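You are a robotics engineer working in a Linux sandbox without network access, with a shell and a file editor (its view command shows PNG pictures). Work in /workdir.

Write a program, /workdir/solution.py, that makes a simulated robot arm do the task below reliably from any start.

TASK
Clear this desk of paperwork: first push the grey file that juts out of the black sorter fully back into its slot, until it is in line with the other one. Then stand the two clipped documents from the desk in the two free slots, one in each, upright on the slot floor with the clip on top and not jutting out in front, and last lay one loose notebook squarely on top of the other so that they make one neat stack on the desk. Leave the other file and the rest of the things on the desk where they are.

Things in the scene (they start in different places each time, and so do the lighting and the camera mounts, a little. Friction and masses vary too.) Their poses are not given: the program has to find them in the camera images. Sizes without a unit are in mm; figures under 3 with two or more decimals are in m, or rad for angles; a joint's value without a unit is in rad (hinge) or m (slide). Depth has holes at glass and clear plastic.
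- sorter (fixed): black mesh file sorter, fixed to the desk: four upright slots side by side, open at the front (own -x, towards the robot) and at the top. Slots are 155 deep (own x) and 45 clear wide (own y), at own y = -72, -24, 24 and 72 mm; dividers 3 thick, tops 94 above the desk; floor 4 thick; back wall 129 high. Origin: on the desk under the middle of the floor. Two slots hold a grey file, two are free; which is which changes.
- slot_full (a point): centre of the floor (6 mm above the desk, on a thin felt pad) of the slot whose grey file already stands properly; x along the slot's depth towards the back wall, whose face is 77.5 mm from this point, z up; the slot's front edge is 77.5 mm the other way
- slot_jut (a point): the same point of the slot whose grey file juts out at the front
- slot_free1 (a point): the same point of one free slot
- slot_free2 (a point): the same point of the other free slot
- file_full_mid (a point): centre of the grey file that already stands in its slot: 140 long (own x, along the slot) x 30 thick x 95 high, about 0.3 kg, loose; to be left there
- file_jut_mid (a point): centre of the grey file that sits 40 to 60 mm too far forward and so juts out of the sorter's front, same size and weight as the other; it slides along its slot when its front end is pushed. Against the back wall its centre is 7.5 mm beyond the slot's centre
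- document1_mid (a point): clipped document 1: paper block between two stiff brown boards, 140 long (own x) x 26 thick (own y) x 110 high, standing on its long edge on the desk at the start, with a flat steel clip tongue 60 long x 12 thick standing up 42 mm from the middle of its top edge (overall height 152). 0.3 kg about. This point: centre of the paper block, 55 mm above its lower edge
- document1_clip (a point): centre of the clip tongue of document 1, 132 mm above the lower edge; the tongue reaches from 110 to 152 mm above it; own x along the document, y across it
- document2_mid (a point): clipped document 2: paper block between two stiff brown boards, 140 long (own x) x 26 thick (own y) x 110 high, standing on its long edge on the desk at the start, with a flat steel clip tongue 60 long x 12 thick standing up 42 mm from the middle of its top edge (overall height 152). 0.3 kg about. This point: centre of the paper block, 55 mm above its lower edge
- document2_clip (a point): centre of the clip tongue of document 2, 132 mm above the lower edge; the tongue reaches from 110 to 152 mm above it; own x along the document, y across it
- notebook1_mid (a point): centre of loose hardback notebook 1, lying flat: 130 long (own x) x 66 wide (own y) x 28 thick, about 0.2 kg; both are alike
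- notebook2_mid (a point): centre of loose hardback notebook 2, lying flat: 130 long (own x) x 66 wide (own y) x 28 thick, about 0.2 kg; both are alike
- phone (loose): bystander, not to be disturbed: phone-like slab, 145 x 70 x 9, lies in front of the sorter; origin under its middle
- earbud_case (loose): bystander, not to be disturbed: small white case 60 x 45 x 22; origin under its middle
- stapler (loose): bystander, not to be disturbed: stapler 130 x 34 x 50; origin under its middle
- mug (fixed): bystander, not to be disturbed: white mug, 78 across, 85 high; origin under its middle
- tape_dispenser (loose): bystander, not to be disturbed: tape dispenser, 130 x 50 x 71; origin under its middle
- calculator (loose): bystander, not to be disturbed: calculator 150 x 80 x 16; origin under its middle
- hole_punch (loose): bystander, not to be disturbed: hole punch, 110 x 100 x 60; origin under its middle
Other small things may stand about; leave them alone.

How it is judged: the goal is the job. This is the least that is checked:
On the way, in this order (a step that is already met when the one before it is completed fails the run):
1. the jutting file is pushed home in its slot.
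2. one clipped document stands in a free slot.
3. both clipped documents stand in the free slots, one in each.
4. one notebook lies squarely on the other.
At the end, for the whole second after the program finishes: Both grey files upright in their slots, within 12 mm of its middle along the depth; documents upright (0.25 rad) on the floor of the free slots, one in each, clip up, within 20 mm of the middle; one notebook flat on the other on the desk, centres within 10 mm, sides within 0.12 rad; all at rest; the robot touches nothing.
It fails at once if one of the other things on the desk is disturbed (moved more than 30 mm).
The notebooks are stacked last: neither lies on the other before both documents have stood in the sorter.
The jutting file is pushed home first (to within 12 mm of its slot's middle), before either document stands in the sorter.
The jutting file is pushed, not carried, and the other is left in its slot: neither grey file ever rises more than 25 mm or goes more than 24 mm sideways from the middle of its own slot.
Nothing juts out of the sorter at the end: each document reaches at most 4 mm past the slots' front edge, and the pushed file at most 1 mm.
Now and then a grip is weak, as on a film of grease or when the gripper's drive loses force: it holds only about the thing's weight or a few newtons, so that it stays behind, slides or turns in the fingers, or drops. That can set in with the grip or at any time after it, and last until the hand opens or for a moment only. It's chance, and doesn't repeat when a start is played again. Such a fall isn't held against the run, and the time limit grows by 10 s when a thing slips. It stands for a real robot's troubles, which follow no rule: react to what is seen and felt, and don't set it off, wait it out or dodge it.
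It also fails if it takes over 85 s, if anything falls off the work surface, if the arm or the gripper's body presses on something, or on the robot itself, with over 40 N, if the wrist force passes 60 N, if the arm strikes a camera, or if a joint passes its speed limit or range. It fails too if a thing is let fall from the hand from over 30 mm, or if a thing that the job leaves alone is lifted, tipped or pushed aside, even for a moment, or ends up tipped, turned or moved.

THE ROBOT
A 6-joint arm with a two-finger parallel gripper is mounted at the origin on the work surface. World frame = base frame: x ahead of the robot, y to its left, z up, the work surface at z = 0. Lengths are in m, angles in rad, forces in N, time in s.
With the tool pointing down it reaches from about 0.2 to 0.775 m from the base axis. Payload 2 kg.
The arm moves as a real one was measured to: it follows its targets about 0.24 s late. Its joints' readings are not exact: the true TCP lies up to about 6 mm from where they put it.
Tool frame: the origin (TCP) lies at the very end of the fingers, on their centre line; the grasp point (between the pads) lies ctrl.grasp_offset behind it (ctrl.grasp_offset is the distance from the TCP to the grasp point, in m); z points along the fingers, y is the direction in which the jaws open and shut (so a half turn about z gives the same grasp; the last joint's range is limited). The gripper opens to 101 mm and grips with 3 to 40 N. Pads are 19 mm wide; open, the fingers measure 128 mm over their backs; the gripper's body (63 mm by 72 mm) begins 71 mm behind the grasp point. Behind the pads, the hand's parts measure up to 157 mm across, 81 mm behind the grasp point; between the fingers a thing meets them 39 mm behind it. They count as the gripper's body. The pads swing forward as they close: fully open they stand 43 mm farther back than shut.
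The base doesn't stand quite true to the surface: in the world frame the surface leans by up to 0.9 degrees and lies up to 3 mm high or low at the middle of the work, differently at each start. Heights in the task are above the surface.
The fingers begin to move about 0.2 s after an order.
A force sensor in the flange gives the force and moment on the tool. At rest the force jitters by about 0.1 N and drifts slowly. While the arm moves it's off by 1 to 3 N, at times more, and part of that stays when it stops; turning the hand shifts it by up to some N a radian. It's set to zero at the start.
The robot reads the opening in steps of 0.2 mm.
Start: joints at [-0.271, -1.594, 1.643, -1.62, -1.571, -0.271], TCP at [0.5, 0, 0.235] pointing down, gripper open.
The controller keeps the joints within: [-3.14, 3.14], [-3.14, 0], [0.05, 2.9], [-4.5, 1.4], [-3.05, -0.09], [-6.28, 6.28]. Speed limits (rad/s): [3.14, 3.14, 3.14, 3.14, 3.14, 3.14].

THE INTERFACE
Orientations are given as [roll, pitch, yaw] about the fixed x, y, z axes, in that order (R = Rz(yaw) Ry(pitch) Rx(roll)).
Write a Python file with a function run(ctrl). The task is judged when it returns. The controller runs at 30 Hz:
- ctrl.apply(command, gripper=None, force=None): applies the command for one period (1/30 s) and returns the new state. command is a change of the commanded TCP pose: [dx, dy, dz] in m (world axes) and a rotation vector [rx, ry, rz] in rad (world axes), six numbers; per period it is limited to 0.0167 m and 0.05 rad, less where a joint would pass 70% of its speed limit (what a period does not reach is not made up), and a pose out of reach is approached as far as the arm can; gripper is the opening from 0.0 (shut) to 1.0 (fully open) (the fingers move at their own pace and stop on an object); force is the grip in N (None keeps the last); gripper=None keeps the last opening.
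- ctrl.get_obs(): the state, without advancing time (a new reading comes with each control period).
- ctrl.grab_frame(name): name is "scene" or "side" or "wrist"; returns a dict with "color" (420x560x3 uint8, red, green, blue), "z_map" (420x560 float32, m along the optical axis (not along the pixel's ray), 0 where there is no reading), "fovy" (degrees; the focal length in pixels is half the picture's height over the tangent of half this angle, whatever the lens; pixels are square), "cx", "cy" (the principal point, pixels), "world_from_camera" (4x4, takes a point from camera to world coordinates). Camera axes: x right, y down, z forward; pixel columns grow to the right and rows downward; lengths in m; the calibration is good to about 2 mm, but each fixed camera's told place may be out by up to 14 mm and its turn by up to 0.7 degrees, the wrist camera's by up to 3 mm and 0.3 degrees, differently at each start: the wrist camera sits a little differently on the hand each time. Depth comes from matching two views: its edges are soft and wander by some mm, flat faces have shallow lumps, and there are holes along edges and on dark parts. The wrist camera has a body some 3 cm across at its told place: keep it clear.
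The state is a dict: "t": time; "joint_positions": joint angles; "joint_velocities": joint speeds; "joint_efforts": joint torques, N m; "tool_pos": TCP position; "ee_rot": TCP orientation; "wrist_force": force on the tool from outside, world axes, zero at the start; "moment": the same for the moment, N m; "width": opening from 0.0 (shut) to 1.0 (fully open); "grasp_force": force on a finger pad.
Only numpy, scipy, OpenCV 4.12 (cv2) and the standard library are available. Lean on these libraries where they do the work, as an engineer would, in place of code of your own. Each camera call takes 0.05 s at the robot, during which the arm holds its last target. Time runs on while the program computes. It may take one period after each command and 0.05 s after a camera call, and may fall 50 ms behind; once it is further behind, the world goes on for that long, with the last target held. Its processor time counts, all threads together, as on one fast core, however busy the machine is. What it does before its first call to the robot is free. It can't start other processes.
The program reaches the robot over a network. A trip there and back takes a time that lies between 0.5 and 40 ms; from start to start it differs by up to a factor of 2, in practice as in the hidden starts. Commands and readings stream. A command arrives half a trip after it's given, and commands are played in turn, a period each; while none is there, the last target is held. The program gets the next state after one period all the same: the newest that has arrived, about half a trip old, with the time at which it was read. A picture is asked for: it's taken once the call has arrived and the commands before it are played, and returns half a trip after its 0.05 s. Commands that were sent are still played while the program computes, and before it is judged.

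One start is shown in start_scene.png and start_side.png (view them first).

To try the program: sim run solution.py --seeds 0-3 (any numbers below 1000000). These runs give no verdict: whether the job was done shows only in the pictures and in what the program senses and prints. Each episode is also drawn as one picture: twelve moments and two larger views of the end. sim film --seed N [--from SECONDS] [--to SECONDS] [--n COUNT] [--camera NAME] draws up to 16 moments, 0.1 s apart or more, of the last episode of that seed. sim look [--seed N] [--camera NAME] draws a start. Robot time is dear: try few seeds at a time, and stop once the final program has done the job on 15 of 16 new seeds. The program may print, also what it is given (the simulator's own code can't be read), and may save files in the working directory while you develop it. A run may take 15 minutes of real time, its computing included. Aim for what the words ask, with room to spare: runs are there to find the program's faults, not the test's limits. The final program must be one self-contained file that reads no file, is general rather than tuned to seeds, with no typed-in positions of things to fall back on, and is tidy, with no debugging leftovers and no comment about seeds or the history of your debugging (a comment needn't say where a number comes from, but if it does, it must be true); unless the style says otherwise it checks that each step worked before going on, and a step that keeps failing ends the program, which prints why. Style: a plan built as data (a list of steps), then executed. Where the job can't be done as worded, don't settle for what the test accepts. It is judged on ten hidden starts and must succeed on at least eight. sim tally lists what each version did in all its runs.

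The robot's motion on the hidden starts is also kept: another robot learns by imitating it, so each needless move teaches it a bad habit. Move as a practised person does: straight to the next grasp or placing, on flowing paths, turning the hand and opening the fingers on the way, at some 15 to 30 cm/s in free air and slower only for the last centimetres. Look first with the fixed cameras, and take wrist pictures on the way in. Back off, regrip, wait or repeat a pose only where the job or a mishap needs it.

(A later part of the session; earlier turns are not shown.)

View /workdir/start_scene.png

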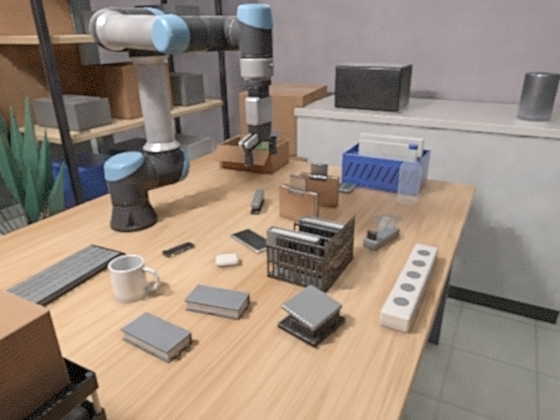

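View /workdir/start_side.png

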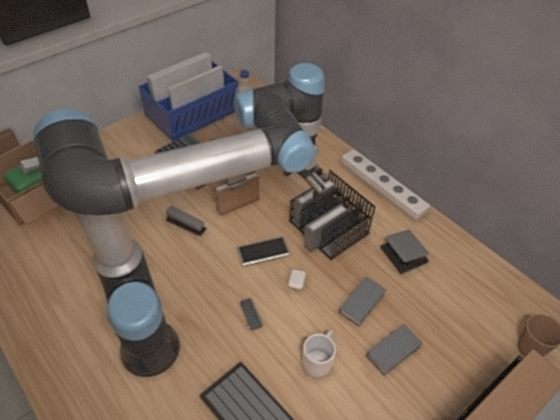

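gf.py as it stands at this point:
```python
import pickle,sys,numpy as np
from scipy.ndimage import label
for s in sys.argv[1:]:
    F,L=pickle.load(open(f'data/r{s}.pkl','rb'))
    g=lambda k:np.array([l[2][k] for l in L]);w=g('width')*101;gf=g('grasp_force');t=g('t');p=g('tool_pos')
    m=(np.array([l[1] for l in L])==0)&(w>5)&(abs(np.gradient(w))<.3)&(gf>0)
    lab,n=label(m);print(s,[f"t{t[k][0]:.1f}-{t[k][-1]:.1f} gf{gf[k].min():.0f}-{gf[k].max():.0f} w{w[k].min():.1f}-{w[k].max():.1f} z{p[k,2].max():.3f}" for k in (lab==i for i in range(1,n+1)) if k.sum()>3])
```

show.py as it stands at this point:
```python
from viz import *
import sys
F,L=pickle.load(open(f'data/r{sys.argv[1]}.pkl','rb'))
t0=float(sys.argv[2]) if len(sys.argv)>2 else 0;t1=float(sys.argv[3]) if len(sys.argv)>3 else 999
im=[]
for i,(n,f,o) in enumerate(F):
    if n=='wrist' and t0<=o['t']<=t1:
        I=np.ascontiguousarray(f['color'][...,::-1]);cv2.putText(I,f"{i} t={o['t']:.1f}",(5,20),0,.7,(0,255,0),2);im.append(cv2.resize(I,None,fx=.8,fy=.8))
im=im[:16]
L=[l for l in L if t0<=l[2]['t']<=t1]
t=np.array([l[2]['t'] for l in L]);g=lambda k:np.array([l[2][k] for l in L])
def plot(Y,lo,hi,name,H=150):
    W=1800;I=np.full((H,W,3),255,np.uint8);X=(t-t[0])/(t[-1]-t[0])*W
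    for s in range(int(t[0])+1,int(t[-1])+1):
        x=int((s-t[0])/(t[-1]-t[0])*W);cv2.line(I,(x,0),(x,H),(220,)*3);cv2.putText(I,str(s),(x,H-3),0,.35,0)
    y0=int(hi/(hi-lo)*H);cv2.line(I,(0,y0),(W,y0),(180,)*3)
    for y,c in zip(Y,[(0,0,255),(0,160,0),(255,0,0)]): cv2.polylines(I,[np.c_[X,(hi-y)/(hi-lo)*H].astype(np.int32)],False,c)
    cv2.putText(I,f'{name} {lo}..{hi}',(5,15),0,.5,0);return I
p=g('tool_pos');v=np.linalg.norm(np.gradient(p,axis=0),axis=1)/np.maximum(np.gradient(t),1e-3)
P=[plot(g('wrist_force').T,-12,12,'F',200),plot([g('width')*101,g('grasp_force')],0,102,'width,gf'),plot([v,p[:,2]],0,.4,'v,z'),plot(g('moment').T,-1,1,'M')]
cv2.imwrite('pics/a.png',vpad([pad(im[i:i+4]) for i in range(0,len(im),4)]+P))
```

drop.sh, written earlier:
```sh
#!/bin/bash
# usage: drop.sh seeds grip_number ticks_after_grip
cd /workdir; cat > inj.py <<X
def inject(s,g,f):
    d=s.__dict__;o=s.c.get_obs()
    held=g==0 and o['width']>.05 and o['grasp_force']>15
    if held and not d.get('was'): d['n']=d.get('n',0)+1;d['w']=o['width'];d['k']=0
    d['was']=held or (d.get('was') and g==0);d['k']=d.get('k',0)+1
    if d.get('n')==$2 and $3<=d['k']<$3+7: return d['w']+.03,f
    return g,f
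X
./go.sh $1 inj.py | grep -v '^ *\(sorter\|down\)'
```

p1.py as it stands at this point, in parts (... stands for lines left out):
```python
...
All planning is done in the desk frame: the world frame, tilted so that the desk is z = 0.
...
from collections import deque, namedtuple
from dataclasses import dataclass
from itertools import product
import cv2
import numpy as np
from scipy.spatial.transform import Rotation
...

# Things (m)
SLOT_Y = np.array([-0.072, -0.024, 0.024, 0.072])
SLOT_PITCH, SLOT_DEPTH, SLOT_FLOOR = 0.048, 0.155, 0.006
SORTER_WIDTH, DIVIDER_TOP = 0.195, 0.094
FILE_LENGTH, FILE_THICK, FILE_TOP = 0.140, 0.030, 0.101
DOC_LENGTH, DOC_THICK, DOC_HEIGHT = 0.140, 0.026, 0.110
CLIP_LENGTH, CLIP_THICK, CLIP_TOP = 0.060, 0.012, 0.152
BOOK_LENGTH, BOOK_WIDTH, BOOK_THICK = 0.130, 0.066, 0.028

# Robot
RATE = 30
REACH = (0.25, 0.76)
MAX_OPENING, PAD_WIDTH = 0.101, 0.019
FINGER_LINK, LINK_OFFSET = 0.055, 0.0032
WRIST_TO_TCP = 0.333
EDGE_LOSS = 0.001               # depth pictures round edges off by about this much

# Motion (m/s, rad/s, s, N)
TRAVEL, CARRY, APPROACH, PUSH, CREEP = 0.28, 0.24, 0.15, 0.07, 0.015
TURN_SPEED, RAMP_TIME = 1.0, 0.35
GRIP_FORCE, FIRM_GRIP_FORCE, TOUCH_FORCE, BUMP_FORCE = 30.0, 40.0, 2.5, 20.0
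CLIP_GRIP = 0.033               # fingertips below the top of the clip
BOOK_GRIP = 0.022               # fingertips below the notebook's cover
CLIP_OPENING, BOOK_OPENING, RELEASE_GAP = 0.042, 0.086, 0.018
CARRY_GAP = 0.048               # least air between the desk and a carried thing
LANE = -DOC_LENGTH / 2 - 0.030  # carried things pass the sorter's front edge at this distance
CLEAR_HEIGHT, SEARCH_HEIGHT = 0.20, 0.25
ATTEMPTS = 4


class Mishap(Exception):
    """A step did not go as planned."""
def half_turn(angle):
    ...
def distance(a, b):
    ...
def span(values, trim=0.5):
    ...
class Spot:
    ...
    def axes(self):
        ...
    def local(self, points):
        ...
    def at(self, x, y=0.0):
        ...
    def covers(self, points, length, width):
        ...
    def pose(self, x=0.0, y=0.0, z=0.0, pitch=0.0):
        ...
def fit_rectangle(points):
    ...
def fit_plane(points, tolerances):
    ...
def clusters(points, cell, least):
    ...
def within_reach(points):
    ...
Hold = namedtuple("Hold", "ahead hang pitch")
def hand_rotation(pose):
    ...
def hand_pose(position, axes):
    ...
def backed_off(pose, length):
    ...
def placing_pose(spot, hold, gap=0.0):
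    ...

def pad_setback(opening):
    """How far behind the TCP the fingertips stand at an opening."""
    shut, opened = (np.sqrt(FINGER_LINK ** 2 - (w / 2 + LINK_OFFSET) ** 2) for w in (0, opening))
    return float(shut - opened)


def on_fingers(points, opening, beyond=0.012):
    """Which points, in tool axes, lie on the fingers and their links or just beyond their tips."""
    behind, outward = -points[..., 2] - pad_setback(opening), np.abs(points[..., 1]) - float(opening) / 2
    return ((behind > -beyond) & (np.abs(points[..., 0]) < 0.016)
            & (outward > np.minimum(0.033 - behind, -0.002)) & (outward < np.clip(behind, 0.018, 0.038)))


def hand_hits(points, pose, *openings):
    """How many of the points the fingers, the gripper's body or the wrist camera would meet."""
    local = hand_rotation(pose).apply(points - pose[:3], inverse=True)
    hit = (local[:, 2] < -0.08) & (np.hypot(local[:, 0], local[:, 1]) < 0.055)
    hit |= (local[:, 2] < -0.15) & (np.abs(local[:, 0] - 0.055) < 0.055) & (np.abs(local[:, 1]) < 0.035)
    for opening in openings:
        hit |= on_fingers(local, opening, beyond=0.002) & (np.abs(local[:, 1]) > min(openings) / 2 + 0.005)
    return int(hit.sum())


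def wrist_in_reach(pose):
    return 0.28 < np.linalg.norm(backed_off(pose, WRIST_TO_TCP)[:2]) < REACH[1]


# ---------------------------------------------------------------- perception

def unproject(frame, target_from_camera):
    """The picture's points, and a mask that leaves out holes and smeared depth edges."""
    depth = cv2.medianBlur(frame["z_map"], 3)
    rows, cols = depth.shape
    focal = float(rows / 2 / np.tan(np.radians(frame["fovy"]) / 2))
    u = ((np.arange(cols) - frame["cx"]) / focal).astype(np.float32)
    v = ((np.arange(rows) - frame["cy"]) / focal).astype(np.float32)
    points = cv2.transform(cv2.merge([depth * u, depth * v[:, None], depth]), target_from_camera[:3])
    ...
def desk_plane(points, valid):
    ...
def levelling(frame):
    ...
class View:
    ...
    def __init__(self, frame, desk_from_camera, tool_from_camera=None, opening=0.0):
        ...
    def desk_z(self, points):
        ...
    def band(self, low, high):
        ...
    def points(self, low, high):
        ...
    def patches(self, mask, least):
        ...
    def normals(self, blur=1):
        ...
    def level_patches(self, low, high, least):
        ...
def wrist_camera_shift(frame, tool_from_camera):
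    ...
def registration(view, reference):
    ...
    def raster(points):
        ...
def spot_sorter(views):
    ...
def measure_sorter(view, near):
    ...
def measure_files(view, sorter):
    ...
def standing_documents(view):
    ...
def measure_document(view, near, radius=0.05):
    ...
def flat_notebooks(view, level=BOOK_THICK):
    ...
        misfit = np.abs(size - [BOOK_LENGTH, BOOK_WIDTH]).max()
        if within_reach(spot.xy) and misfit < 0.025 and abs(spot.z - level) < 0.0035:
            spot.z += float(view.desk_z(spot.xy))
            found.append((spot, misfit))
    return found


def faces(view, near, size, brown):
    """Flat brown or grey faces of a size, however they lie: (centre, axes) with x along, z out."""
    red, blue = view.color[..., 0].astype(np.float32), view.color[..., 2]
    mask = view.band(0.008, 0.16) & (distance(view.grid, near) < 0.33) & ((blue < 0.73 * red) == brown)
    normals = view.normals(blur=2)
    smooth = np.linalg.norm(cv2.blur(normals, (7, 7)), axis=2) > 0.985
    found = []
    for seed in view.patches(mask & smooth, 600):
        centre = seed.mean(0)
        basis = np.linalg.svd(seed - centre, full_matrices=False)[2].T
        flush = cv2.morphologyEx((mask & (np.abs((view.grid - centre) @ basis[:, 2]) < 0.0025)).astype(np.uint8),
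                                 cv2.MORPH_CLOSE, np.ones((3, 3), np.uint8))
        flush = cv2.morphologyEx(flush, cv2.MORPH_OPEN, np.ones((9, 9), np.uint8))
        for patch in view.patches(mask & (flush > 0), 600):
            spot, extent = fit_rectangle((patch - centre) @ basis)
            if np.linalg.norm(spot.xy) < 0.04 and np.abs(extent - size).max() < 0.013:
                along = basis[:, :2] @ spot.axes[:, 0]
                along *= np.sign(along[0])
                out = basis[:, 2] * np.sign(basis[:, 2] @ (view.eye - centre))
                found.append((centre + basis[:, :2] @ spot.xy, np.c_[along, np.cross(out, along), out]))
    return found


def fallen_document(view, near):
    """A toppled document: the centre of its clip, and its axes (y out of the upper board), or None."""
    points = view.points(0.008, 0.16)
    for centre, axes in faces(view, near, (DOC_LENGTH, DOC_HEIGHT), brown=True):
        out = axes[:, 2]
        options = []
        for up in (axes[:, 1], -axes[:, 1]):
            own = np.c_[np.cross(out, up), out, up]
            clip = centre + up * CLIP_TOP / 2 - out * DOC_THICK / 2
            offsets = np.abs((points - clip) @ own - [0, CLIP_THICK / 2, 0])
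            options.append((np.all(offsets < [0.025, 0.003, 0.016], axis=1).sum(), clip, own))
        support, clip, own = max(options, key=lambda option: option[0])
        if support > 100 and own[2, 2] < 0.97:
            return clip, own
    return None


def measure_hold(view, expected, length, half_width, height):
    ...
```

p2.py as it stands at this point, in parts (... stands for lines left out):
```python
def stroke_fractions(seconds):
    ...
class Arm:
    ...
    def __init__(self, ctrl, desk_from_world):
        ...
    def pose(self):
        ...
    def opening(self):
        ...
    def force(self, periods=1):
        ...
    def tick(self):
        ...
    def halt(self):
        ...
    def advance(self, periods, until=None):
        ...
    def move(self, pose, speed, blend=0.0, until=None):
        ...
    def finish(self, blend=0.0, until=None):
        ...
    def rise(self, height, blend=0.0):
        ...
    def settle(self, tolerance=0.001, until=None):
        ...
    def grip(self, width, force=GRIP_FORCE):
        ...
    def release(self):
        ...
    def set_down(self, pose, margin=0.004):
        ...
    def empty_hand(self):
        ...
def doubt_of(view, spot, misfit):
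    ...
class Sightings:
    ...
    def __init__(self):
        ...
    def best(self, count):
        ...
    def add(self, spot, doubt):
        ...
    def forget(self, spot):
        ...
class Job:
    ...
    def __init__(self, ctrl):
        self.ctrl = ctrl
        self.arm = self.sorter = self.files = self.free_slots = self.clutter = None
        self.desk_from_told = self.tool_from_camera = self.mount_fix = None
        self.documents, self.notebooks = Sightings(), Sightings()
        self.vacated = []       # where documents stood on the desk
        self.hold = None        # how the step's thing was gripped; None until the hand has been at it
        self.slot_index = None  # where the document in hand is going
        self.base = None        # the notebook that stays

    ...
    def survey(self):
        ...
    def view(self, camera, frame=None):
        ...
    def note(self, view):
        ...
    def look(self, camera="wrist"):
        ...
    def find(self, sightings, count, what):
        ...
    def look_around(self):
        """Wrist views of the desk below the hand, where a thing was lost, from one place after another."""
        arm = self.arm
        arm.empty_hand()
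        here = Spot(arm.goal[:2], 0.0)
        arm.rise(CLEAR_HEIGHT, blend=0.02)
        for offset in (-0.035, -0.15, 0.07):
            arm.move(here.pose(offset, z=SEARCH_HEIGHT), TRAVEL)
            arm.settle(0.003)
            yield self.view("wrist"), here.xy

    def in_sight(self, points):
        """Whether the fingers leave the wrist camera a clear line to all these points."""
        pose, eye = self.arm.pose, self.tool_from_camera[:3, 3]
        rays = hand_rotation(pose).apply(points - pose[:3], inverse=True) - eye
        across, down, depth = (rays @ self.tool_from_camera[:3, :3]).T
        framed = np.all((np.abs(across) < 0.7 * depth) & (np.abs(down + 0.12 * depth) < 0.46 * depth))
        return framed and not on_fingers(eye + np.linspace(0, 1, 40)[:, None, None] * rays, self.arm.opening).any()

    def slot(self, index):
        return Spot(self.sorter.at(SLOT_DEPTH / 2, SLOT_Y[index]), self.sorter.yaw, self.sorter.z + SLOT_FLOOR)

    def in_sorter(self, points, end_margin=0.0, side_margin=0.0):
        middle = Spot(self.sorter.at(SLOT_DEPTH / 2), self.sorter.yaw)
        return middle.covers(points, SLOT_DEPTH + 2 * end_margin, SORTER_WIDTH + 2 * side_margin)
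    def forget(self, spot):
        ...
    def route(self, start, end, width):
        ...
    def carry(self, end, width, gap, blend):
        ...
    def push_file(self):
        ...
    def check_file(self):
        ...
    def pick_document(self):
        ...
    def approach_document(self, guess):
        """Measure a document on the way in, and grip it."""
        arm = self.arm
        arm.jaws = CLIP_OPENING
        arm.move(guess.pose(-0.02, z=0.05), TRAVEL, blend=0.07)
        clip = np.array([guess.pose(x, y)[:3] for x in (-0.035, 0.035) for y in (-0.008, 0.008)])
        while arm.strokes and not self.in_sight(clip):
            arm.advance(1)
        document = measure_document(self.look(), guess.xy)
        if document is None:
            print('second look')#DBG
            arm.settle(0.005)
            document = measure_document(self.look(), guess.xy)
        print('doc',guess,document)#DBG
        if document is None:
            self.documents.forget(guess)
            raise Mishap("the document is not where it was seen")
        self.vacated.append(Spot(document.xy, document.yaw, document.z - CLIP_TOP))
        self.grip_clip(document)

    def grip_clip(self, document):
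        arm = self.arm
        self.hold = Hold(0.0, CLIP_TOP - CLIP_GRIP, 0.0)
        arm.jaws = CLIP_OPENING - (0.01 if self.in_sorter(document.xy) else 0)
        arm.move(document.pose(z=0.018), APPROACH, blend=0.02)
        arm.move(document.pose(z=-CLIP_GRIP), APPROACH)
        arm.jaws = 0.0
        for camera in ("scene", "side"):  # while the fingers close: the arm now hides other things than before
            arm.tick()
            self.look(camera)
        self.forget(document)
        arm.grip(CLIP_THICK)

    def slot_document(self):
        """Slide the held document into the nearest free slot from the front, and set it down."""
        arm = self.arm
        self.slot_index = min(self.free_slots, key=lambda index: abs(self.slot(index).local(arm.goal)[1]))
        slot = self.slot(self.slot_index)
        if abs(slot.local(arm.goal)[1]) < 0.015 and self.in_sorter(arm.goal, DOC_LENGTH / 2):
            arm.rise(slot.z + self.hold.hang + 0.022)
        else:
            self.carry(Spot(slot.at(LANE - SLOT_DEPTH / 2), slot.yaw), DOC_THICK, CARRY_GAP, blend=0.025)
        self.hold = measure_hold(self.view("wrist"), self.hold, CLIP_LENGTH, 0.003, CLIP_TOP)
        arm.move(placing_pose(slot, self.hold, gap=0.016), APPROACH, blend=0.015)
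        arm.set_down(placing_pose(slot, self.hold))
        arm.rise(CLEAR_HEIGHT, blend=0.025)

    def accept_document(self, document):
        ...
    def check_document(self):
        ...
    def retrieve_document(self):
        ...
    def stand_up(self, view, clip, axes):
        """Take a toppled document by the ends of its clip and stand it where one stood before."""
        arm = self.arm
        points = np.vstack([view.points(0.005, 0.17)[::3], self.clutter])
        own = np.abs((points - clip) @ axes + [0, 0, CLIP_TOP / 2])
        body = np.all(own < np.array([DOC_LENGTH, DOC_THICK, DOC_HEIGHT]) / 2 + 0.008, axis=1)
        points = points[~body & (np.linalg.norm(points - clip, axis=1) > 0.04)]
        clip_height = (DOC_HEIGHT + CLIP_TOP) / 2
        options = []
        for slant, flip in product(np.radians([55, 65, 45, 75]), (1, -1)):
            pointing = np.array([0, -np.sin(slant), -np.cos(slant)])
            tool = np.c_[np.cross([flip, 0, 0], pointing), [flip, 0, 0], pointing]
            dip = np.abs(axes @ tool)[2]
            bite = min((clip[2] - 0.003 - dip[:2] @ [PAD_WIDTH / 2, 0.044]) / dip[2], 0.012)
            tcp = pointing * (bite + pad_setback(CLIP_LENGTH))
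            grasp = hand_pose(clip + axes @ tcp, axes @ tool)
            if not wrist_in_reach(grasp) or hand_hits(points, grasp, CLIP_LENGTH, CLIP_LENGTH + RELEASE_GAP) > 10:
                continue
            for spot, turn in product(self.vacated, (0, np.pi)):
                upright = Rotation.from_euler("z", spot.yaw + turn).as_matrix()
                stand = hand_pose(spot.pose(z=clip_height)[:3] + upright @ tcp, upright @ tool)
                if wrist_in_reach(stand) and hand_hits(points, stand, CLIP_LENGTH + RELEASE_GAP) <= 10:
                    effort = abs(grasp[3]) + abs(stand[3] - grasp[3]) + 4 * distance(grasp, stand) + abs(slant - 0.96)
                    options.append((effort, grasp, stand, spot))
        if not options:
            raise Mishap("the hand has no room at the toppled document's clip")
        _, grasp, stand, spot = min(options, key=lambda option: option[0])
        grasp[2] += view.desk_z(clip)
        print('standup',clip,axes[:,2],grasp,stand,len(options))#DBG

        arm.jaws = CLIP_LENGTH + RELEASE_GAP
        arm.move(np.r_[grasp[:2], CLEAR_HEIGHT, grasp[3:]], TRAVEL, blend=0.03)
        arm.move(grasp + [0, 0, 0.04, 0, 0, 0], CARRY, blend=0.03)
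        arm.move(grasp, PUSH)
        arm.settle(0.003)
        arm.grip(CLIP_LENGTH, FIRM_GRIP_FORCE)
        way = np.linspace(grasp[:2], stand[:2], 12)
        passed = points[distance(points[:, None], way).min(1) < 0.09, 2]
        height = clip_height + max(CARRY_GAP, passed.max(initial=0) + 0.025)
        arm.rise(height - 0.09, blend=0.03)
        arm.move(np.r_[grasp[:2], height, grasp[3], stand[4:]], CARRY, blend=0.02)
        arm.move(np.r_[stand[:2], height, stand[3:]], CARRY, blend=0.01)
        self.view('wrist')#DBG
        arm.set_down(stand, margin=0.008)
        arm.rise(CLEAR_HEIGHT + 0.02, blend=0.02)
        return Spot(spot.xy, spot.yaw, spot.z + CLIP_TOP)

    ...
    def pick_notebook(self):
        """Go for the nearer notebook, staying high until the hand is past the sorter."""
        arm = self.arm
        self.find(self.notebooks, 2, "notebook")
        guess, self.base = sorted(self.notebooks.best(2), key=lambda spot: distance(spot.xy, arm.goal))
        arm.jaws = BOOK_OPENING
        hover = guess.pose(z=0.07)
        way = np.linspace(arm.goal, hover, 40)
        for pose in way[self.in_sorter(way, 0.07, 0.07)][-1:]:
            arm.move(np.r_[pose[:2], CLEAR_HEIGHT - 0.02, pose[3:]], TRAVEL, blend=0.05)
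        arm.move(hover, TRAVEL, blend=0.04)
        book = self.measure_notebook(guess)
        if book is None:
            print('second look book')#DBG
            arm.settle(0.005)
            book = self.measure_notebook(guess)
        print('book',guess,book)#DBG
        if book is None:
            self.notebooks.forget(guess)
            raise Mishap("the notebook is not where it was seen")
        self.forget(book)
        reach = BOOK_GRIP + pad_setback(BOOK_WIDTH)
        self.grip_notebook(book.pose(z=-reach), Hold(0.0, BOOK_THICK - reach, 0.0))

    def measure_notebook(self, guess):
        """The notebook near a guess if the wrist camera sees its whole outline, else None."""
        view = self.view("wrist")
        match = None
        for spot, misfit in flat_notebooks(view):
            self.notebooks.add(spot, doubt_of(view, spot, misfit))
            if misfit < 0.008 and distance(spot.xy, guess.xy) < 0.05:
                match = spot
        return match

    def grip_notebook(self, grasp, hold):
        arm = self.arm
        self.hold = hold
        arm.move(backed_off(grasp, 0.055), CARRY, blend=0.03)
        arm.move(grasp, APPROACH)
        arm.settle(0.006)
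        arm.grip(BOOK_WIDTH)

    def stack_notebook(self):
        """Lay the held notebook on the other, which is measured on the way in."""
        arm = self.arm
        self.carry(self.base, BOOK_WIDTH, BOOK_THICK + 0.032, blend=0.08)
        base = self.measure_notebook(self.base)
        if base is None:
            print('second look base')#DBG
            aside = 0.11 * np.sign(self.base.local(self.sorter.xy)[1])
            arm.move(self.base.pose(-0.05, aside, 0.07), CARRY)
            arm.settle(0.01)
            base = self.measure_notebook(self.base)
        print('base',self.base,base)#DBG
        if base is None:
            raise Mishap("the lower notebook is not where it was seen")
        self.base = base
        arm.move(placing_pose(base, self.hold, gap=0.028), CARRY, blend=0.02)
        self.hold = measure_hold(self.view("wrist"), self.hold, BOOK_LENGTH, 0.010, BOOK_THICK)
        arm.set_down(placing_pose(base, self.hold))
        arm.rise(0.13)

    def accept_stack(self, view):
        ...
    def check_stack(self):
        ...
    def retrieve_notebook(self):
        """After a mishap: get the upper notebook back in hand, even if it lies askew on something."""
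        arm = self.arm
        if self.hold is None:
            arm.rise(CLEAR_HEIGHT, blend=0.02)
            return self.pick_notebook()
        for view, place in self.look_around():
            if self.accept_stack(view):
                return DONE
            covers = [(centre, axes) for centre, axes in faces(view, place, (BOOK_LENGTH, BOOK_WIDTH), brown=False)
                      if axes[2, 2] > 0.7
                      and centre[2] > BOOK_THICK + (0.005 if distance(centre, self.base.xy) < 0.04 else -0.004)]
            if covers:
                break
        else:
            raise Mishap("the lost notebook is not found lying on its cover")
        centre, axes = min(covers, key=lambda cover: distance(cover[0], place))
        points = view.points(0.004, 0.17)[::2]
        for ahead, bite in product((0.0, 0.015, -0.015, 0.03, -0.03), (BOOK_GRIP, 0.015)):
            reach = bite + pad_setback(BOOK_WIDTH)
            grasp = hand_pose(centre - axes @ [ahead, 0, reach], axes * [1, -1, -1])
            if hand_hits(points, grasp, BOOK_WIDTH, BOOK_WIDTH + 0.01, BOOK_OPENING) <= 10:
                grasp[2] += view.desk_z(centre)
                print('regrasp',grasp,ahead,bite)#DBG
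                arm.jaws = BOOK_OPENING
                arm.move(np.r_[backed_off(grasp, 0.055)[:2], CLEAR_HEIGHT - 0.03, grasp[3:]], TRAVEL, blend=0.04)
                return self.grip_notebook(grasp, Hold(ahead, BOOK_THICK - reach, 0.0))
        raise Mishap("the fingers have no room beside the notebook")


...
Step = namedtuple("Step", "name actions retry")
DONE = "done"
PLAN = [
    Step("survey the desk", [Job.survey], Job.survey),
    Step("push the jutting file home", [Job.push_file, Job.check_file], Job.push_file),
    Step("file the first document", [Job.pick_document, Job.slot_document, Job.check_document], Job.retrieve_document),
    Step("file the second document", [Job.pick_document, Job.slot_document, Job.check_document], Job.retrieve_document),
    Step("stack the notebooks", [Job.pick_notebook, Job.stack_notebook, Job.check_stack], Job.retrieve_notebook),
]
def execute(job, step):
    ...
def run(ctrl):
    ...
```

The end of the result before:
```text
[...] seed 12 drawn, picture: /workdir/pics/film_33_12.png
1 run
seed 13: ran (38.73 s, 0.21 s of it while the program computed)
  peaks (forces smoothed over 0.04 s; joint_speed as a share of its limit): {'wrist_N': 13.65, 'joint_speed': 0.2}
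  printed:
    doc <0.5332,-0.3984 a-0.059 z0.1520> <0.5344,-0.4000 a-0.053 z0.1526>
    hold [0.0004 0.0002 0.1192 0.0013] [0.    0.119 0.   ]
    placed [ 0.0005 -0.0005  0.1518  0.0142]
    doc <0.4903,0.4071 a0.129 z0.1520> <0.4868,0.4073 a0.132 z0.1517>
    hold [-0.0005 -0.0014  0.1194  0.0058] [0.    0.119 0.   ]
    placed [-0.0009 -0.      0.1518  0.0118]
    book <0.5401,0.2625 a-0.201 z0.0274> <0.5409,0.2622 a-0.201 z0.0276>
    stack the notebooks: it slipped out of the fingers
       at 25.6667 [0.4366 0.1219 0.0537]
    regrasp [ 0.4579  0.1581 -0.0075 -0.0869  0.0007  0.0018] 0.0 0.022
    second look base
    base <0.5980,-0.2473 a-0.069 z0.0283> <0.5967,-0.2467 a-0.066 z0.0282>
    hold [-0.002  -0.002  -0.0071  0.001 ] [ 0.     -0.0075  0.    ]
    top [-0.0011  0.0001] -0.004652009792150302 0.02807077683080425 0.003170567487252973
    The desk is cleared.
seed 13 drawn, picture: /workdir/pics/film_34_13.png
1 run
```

```bash
cd /workdir; python3 gf.py 11 12 13; python3 show.py 13 22; cp pics/a.png pics/b.png; python3 show.py 12
```

View /workdir/pics/a.png

View /workdir/pics/b.png

```text
11 ['t7.7-11.0 gf29-30 w10.3-10.3 z0.163', 't15.7-20.4 gf28-29 w11.3-11.3 z0.165', 't24.1-29.3 gf31-35 w65.0-65.2 z0.051']
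12 ['t6.9-11.1 gf27-33 w10.9-11.3 z0.169', 't15.1-16.0 gf27-28 w11.3-11.3 z0.168']
13 ['t7.1-11.8 gf27-29 w11.3-11.3 z0.167', 't15.8-20.4 gf27-29 w11.3-11.3 z0.169', 't24.0-25.1 gf30-34 w65.0-65.2 z0.053', 't30.4-36.1 gf29-36 w65.0-65.2 z0.096']
```

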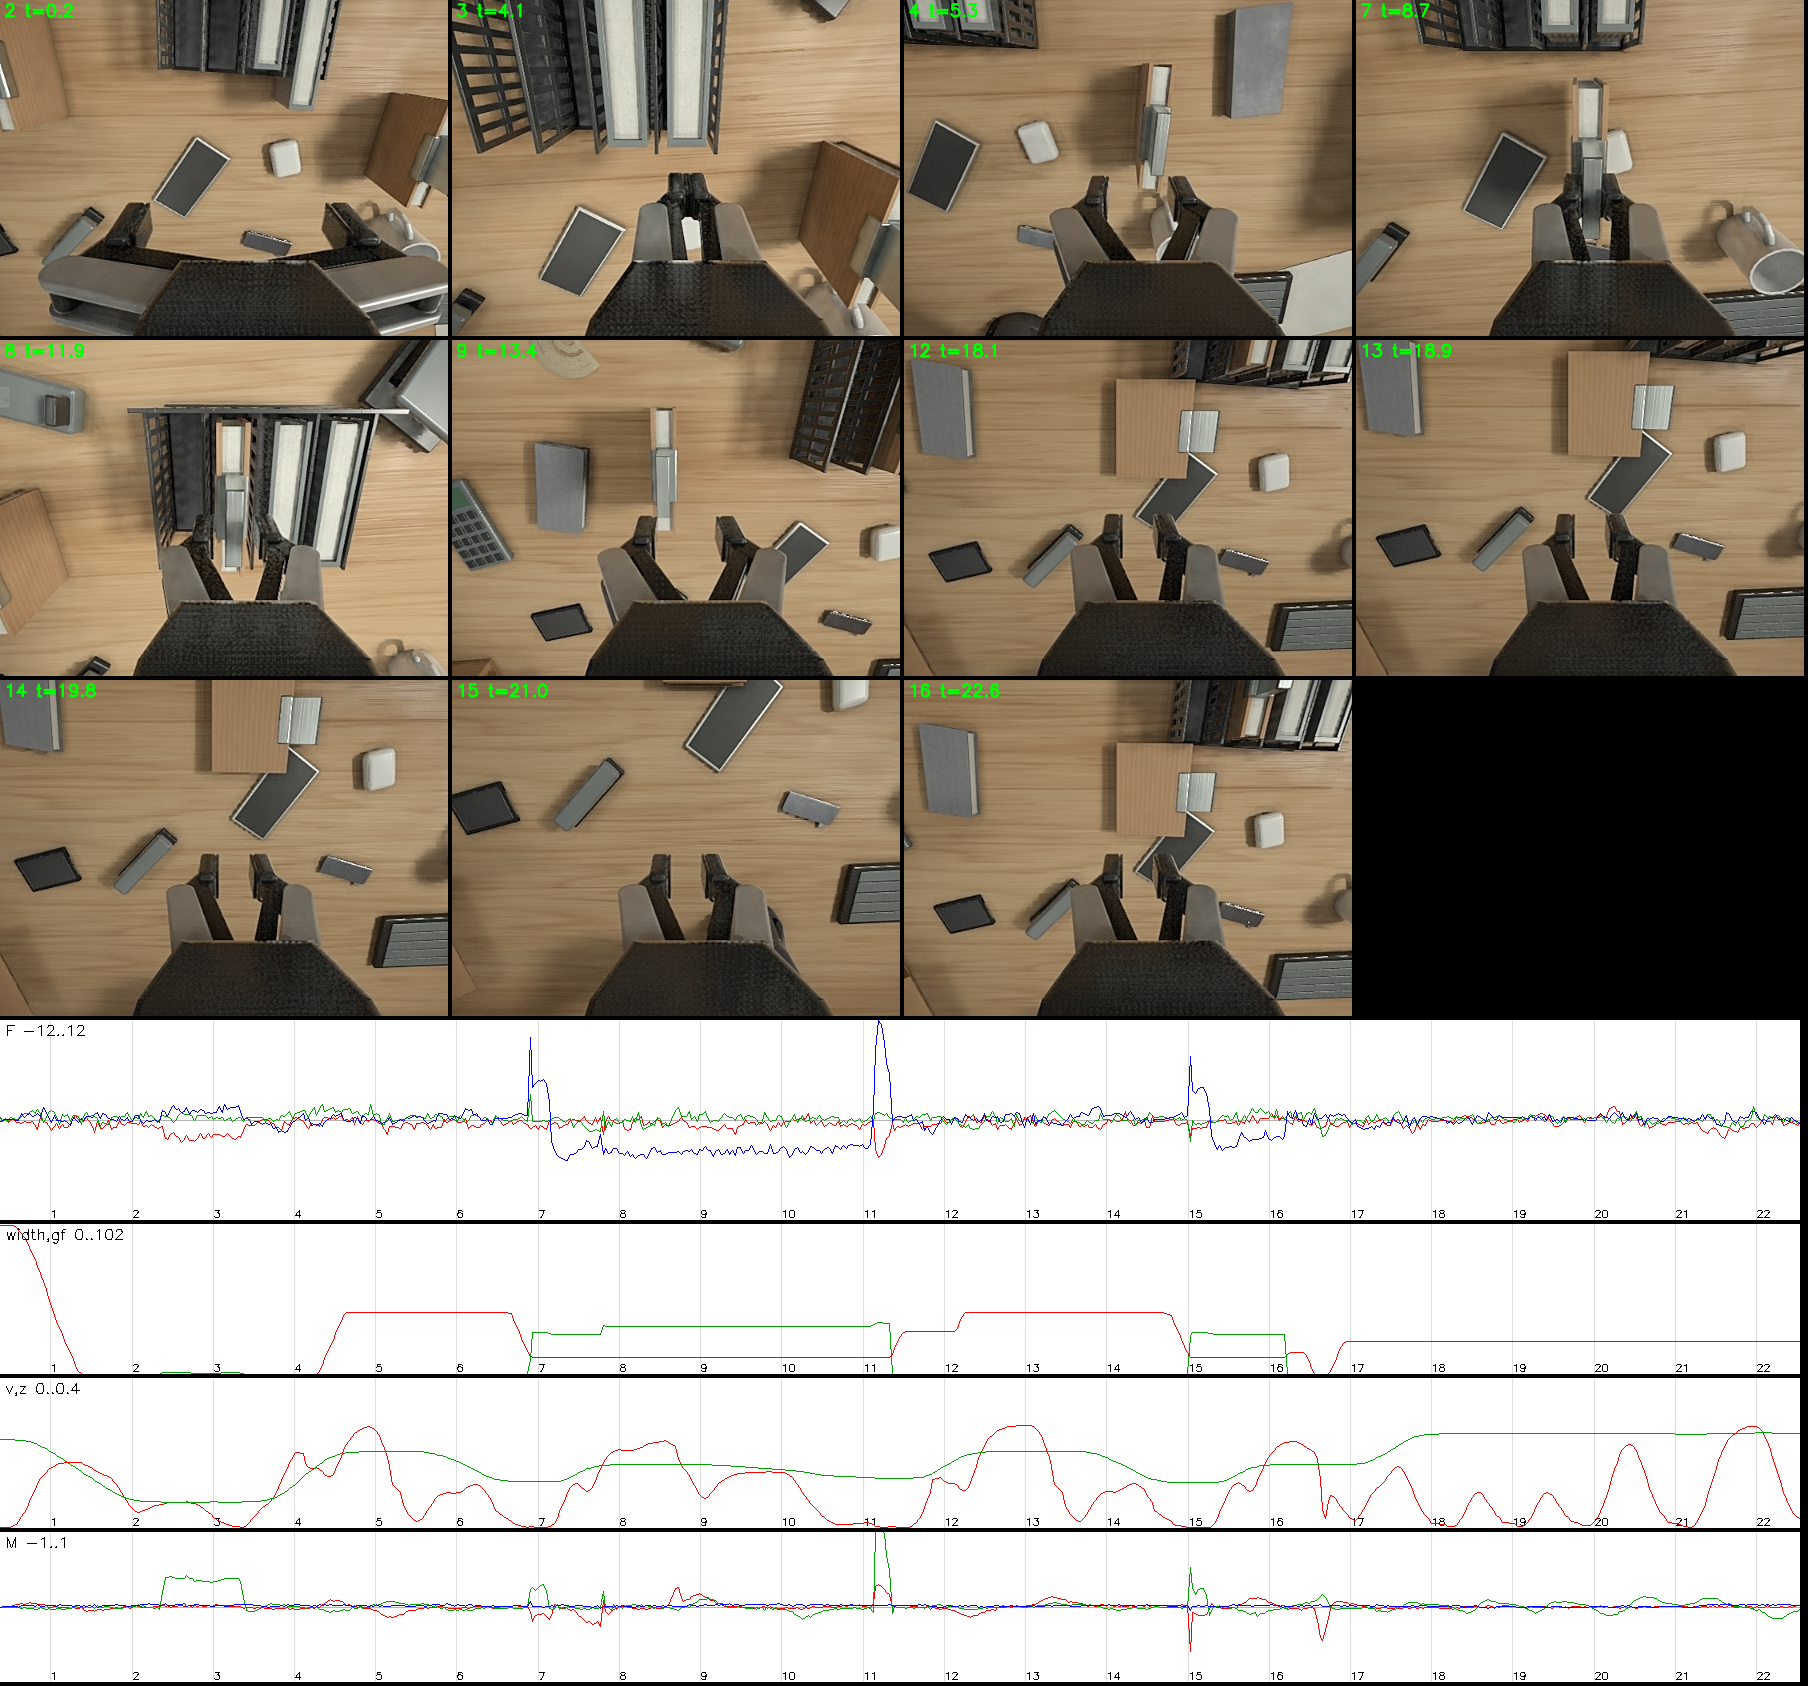

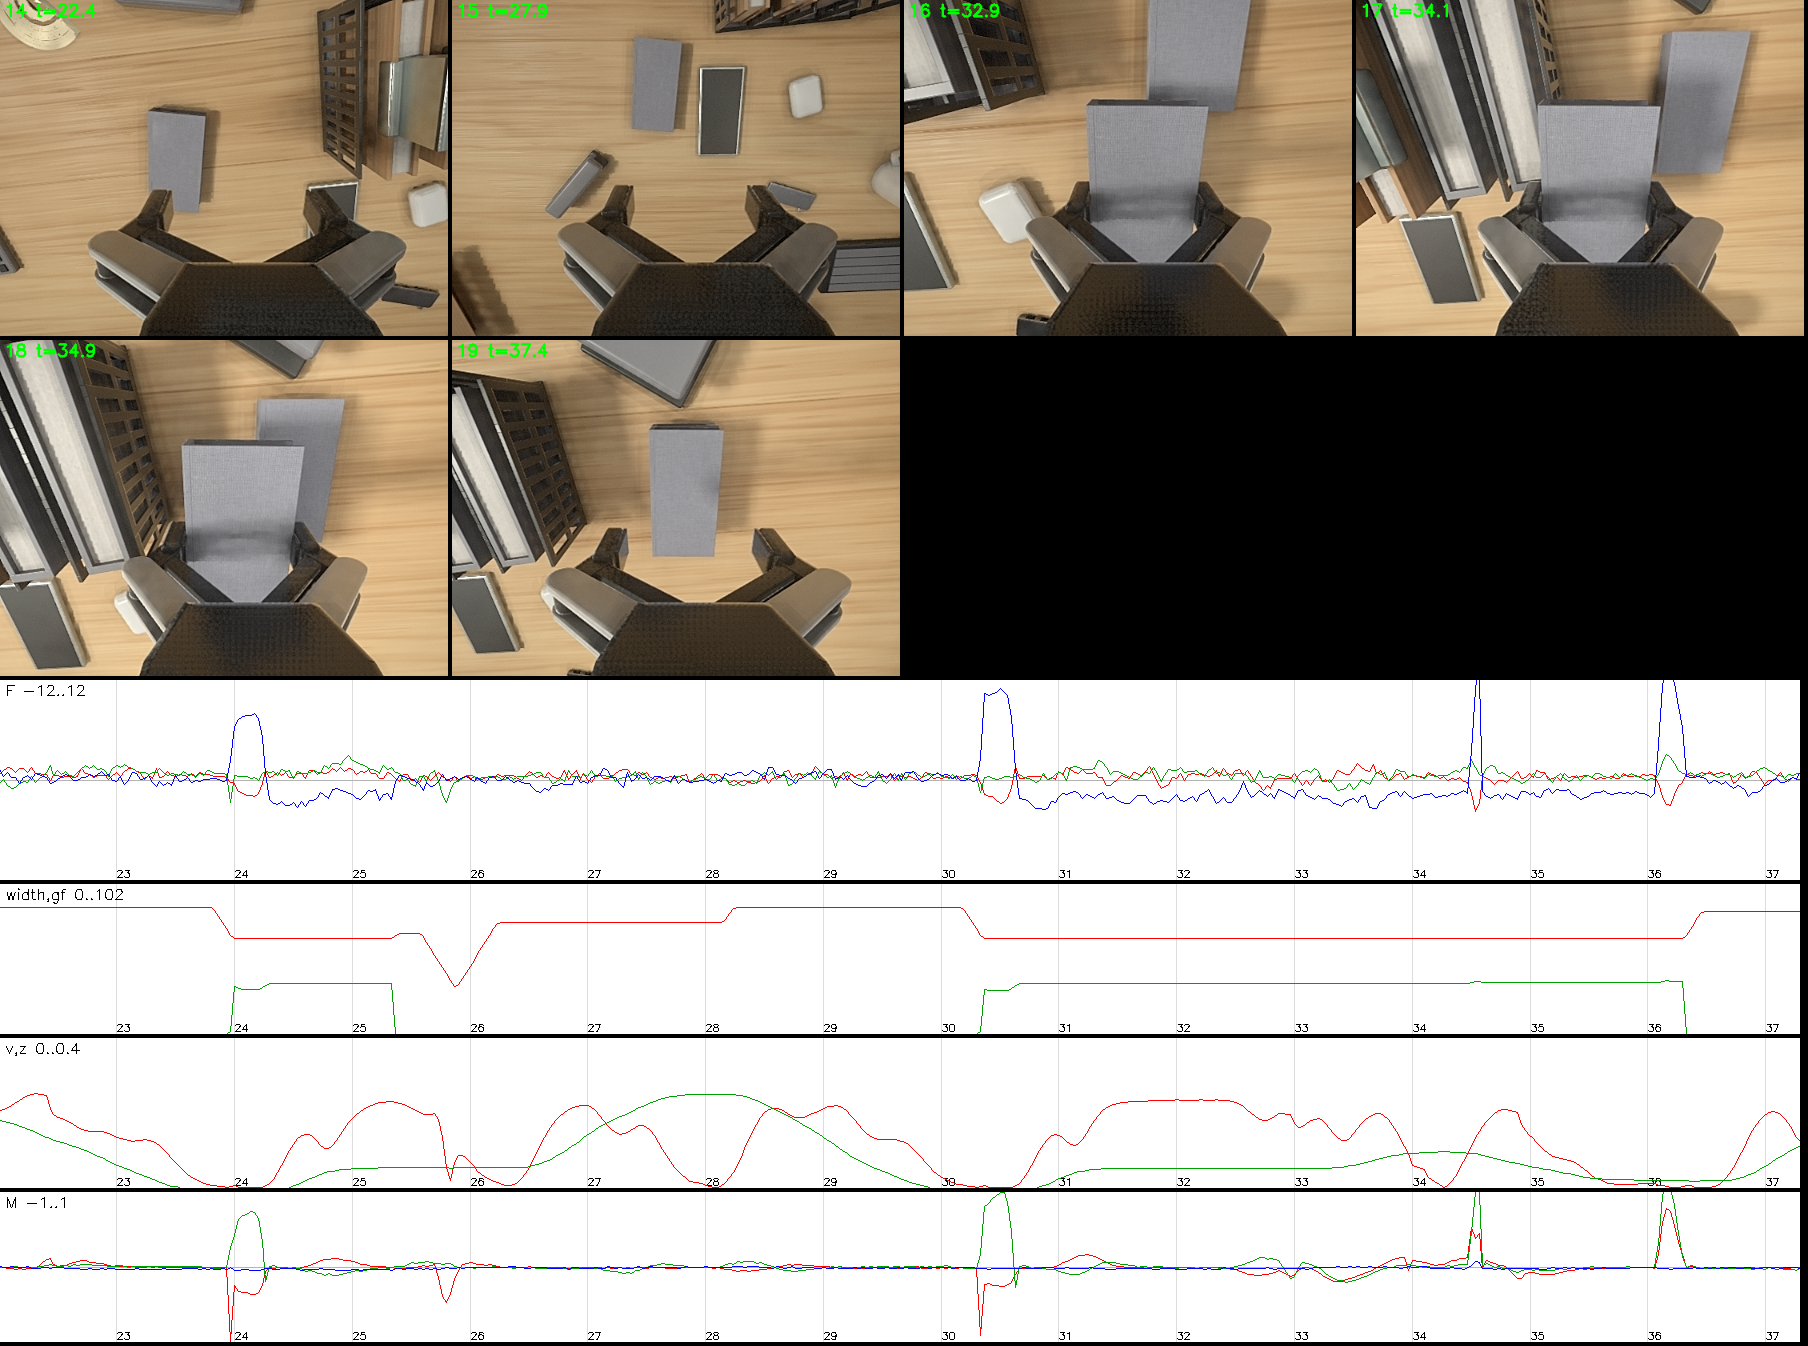

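```bash
cd /workdir; python3 - <<'E'
def rep(s,a,b):
    assert s.count(a)==1,(s.count(a),a);return s.replace(a,b)
s=open('p1.py').read()
a=s.index('def on_fingers');b=s.index('def hand_hits')
s=s[:a]+'''def on_fingers(points, opening, margin=0.010):
    """Which points, in tool axes, lie on the fingers and their links or within a margin outside."""
    behind, outward = -points[..., 2] - pad_setback(opening), np.abs(points[..., 1]) - float(opening) / 2
    return ((behind > -margin) & (np.abs(points[..., 0]) < PAD_WIDTH / 2 + margin)
            & (outward > np.minimum(0.033 - behind, -0.002))
            & (outward < np.clip(behind - 0.014, 0.0135, 0.028) + margin))


'''+s[b:]
s=rep(s,"beyond=0.002)","margin=0.002)")
s=rep(s,"hit = (local[:, 2] < -0.08) & (np.hypot(local[:, 0], local[:, 1]) < 0.055)","hit = (local[:, 2] < -0.08) & (np.abs(local[:, :2]).max(1) < 0.044)")
s=rep(s,"LANE = -DOC_LENGTH / 2 - 0.030","LANE = -DOC_LENGTH / 2 - 0.040")
s=rep(s,"CLIP_OPENING, BOOK_OPENING, RELEASE_GAP = 0.042, 0.086, 0.018","CLIP_OPENING, CLIP_END_OPENING, BOOK_OPENING, RELEASE_GAP = 0.042, 0.071, 0.086, 0.018")
s=rep(s,'''

# ---------------------------------------------------------------- perception
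''','''

def plan_standing_up(clip, axes, spots, obstacles):
    """The easiest way to take a toppled document by its clip's ends and stand it on one of the spots.

    The hand meets the document at a slant, so that it leans one way before the quarter turn
    and the other way after it. Returns the grasp pose, the final pose and the spot.
    """
    options = []
    for slant, flip, shallower in product(np.radians([45, 55, 65, 75]), (1, -1), (0, 0.004, 0.008)):
        pointing = np.array([0, -np.sin(slant), -np.cos(slant)])
        tool = np.c_[np.cross([flip, 0, 0], pointing), [flip, 0, 0], pointing]
        dip = np.abs(axes @ tool)[2]
        bite = min((clip[2] - 0.003 - dip[:2] @ [PAD_WIDTH / 2, 0.044]) / dip[2], 0.012) - shallower
        tcp = pointing * (bite + pad_setback(CLIP_LENGTH))
        grasp = hand_pose(clip + axes @ tcp, axes @ tool)
        if bite < 0.002 or not wrist_in_reach(grasp) or hand_hits(obstacles, grasp, CLIP_LENGTH, CLIP_END_OPENING):
            continue
        for spot, turn in product(spots, (0, np.pi)):
            upright = Rotation.from_euler("z", spot.yaw + turn).as_matrix()
            stand = hand_pose(spot.pose(z=CLIP_MIDDLE)[:3] + upright @ tcp, upright @ tool)
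            if wrist_in_reach(stand):
                effort = abs(grasp[3]) + abs(stand[3] - grasp[3]) + 4 * distance(grasp, stand) + slant - 100 * bite
                options.append((effort, grasp, stand, spot))
    for _, grasp, stand, spot in sorted(options, key=lambda option: option[0]):
        if not hand_hits(obstacles, stand, CLIP_LENGTH + RELEASE_GAP):
            return grasp, stand, spot
    raise Mishap("the hand has no room at the toppled document's clip")


# ---------------------------------------------------------------- perception
''')
s=rep(s,'"""How many of the points the fingers, the gripper\'s body or the wrist camera would meet."""','"""Whether the fingers, the gripper\'s body or the wrist camera would meet more than stray points."""')
s=rep(s,"return int(hit.sum())","return hit.sum() > 10")
s=rep(s,"CLIP_LENGTH, CLIP_THICK, CLIP_TOP = 0.060, 0.012, 0.152","CLIP_LENGTH, CLIP_THICK, CLIP_MIDDLE, CLIP_TOP = 0.060, 0.012, 0.132, 0.152")
s=rep(s,"up * CLIP_TOP / 2","up * (CLIP_MIDDLE - DOC_HEIGHT / 2)")
s=rep(s,"def faces(",'''def measure_notebook(view, guess):
    """The cover of the notebook near a guess, seen from close by, or None. Its near end may be hidden."""
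    for patch in view.level_patches(BOOK_THICK - 0.005, BOOK_THICK + 0.005, 1500):
        if not guess.covers(patch.mean(0), BOOK_LENGTH + 0.03, BOOK_WIDTH + 0.03):
            continue
        outline = cv2.convexHull(np.ascontiguousarray(patch[:, :2]))[:, 0]
        spot = min((Spot(guess.xy, guess.yaw + turn) for turn in np.arange(-0.3, 0.3, 0.005)),
                   key=lambda trial: np.ptp(trial.local(outline), axis=0).prod())
        low, high = span(spot.local(patch))
        length, width = high - low + 2 * EDGE_LOSS
        if abs(width - BOOK_WIDTH) < 0.006 and 0.035 < length < BOOK_LENGTH + 0.006:
            x = high[0] + EDGE_LOSS - max(length, BOOK_LENGTH - 0.002) / 2
            spot.xy = spot.at(x, (low[1] + high[1]) / 2)
            spot.z = float(np.median(patch[:, 2]) + view.desk_z(spot.xy))
            if length > BOOK_LENGTH - 0.007 or abs(x) < 0.012:
                return spot
    return None


def faces(''')
open('p1.py','w').write(s)

s=open('p2.py').read()
a=s.index('        clip_height = (DOC_HEIGHT');b=s.index('        grasp[2] += view.desk_z(clip)')
s=s[:a]+"        grasp, stand, spot = plan_standing_up(clip, axes, self.vacated, points)\n"+s[b:]
s=rep(s,",len(options))#DBG",")#DBG");s=rep(s,"height = clip_height +","height = CLIP_MIDDLE +")
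s=rep(s,"[0, 0, CLIP_TOP / 2]","[0, 0, CLIP_MIDDLE - DOC_HEIGHT / 2]")
s=rep(s,"arm.jaws = CLIP_LENGTH + RELEASE_GAP","arm.jaws, self.lost_at = CLIP_END_OPENING, None")
s=rep(s,"if hand_hits(points, grasp, BOOK_WIDTH, BOOK_WIDTH + 0.01, BOOK_OPENING) <= 10:","if not hand_hits(points, grasp, BOOK_WIDTH, BOOK_WIDTH + 0.01, BOOK_OPENING):")
s=rep(s,"        here = Spot(arm.goal[:2], 0.0)\n","        here = self.lost_at = self.lost_at or Spot(arm.goal[:2], 0.0)\n")
s=rep(s,"        self.slot_index = None  #","        self.lost_at = None     # where the hand last parted with it by mishap\n        self.slot_index = None  #")
s=rep(s,"self.hold = Hold(0.0, CLIP_TOP - CLIP_GRIP, 0.0)","self.hold, self.lost_at = Hold(0.0, CLIP_TOP - CLIP_GRIP, 0.0), None")
s=rep(s,"        self.hold = hold\n","        self.hold, self.lost_at = hold, None\n")
a=s.index('    def measure_notebook(');b=s.index('    def grip_notebook');s=s[:a]+s[b:]
s=s.replace("self.measure_notebook(guess)","measure_notebook(self.look(), guess)").replace("self.measure_notebook(self.base)",'measure_notebook(self.view("wrist"), self.base)')
s=rep(s,'''        guess, self.base = sorted(self.notebooks.best(2), key''','''        guess = min(self.notebooks.best(2), key''')
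s=rep(s,"        self.forget(book)\n","        self.forget(book)\n        self.base = self.notebooks.best(1)[0]\n")
s=rep(s,'''blend=0.08)
''','''blend=0.08)
        self.advance_until_in_sight(self.base, [BOOK_LENGTH / 2], BOOK_WIDTH / 2)
''')
s=rep(s,'''            aside = 0.11 * np.sign(self.base.local(self.sorter.xy)[1])
            arm.move(self.base.pose(-0.05, aside, 0.07), CARRY)
            arm.settle(0.01)
''','''            aside = min((Spot(self.base.at(-0.02, y), self.base.yaw) for y in (-0.1, 0.1)),
                        key=lambda spot: (self.in_sorter(spot.xy, -LANE, 0.09), distance(spot.xy, self.sorter.xy)))
            self.carry(aside, BOOK_WIDTH, BOOK_THICK + 0.06, blend=0.0)
''')
s=rep(s,'''        clip = np.array([guess.pose(x, y)[:3] for x in (-0.035, 0.035) for y in (-0.008, 0.008)])
        while arm.strokes and not self.in_sight(clip):
            arm.advance(1)
''','''        self.advance_until_in_sight(guess, [-CLIP_LENGTH / 2, CLIP_LENGTH / 2], CLIP_THICK / 2)
''')
s=rep(s,'''    def slot(self, index):''','''    def advance_until_in_sight(self, spot, ends, half_width):
        """Keep moving until the corners of a thing's given ends are in the wrist camera's sight."""
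        corners = np.array([spot.pose(x, y)[:3] for x in ends for y in (-half_width, half_width)])
        while self.arm.strokes and not self.in_sight(corners):
            self.arm.advance(1)

    def slot(self, index):''')
s=rep(s,'''        return framed and not on_fingers(eye + np.linspace(0, 1, 40)[:, None, None] * rays, self.arm.opening).any()''','''        lines = eye + np.linspace(0, 1, 40)[:, None, None] * rays
        return framed and not on_fingers(lines, self.arm.opening, margin=0.005).any()''')
s=rep(s,"DOC_THICK, CARRY_GAP, blend=0.025)","DOC_THICK, CARRY_GAP, blend=0.03)")
open('p2.py','w').write(s)
E
./drop.sh 12 2 30; ./drop.sh 13 3 35
```

```text
seed 12: ran (48.44 s, 0.35 s of it while the program computed)
  peaks (forces smoothed over 0.04 s; joint_speed as a share of its limit): {'wrist_N': 13.83, 'joint_speed': 0.48}
  printed:
    doc <0.4674,-0.2517 a-0.017 z0.1520> <0.4713,-0.2578 a-0.078 z0.1532>
    hold [ 0.0002 -0.0001  0.1193  0.0016] [0.    0.119 0.   ]
    placed [ 0.      0.0001  0.1514 -0.0078]
    doc <0.5770,0.2645 a0.057 z0.1520> <0.5749,0.2638 a0.008 z0.1511>
    file the second document: it slipped out of the fingers
       at 16.0583 [0.4858 0.1457 0.1701]
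    standup [0.4877 0.0302 0.0226] [-0.0765 -0.9954  0.0569] [ 0.4883  0.0456  0.0044  1.4622 -0.7279  0.0451] [0.5751 0.2475 0.1148 1.579  0.7854 0.    ]
    doc <0.5749,0.2638 a0.008 z0.1511> <0.5776,0.2651 a-0.019 z0.1500>
    hold [-0.001  -0.0019  0.1192  0.0059] [0.    0.119 0.   ]
    placed [-0.0007 -0.0001  0.1512  0.0203]
    book <0.5291,0.4195 a-0.169 z0.0271> <0.5289,0.4193 a-0.184 z0.0258>
    base <0.5369,-0.3966 a0.095 z0.0294> <0.5371,-0.3979 a0.100 z0.0299>
    hold [-0.0012 -0.0012 -0.0062  0.0013] [ 0.     -0.0075  0.    ]
    top [-0.0005  0.0003] 0.005766328049349456 0.028420698055885936 0.0029414551644352804
    The desk is cleared.
seed 12 drawn, picture: /workdir/pics/film_35_12.png
1 run
seed 13: ran (37.21 s, 0.26 s of it while the program computed)
  peaks (forces smoothed over 0.04 s; joint_speed as a share of its limit): {'wrist_N': 14.72, 'joint_speed': 0.21}
  printed:
    doc <0.5332,-0.3984 a-0.059 z0.1520> <0.5346,-0.3997 a-0.050 z0.1525>
    hold [-0.0001 -0.0001  0.119   0.0001] [0.    0.119 0.   ]
    placed [ 0.0006 -0.0005  0.1518  0.0089]
    doc <0.4902,0.4078 a0.098 z0.1520> <0.4871,0.4068 a0.142 z0.1518>
    hold [-0.0008 -0.0015  0.1195  0.0048] [0.    0.119 0.   ]
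    placed [-0.0007  0.0001  0.1518  0.0094]
    book <0.5403,0.2627 a-0.191 z0.0274> <0.5408,0.2622 a-0.201 z0.0276>
    stack the notebooks: it slipped out of the fingers
       at 24.6583 [0.5383 0.2643 0.0197]
    regrasp [ 0.5405  0.2633 -0.0081 -0.2085  0.0003  0.0033] 0.0 0.022
    base <0.5977,-0.2476 a-0.056 z0.0283> <0.5976,-0.2476 a-0.056 z0.0284>
    hold [-0.0011 -0.0012 -0.0073  0.002 ] [ 0.     -0.0075  0.    ]
    top [-0.0001 -0.0002] 0.011588878641534073 0.02780108177794857 0.0030014343090815077
    The desk is cleared.
seed 13 drawn, picture: /workdir/pics/film_36_13.png
1 run
```

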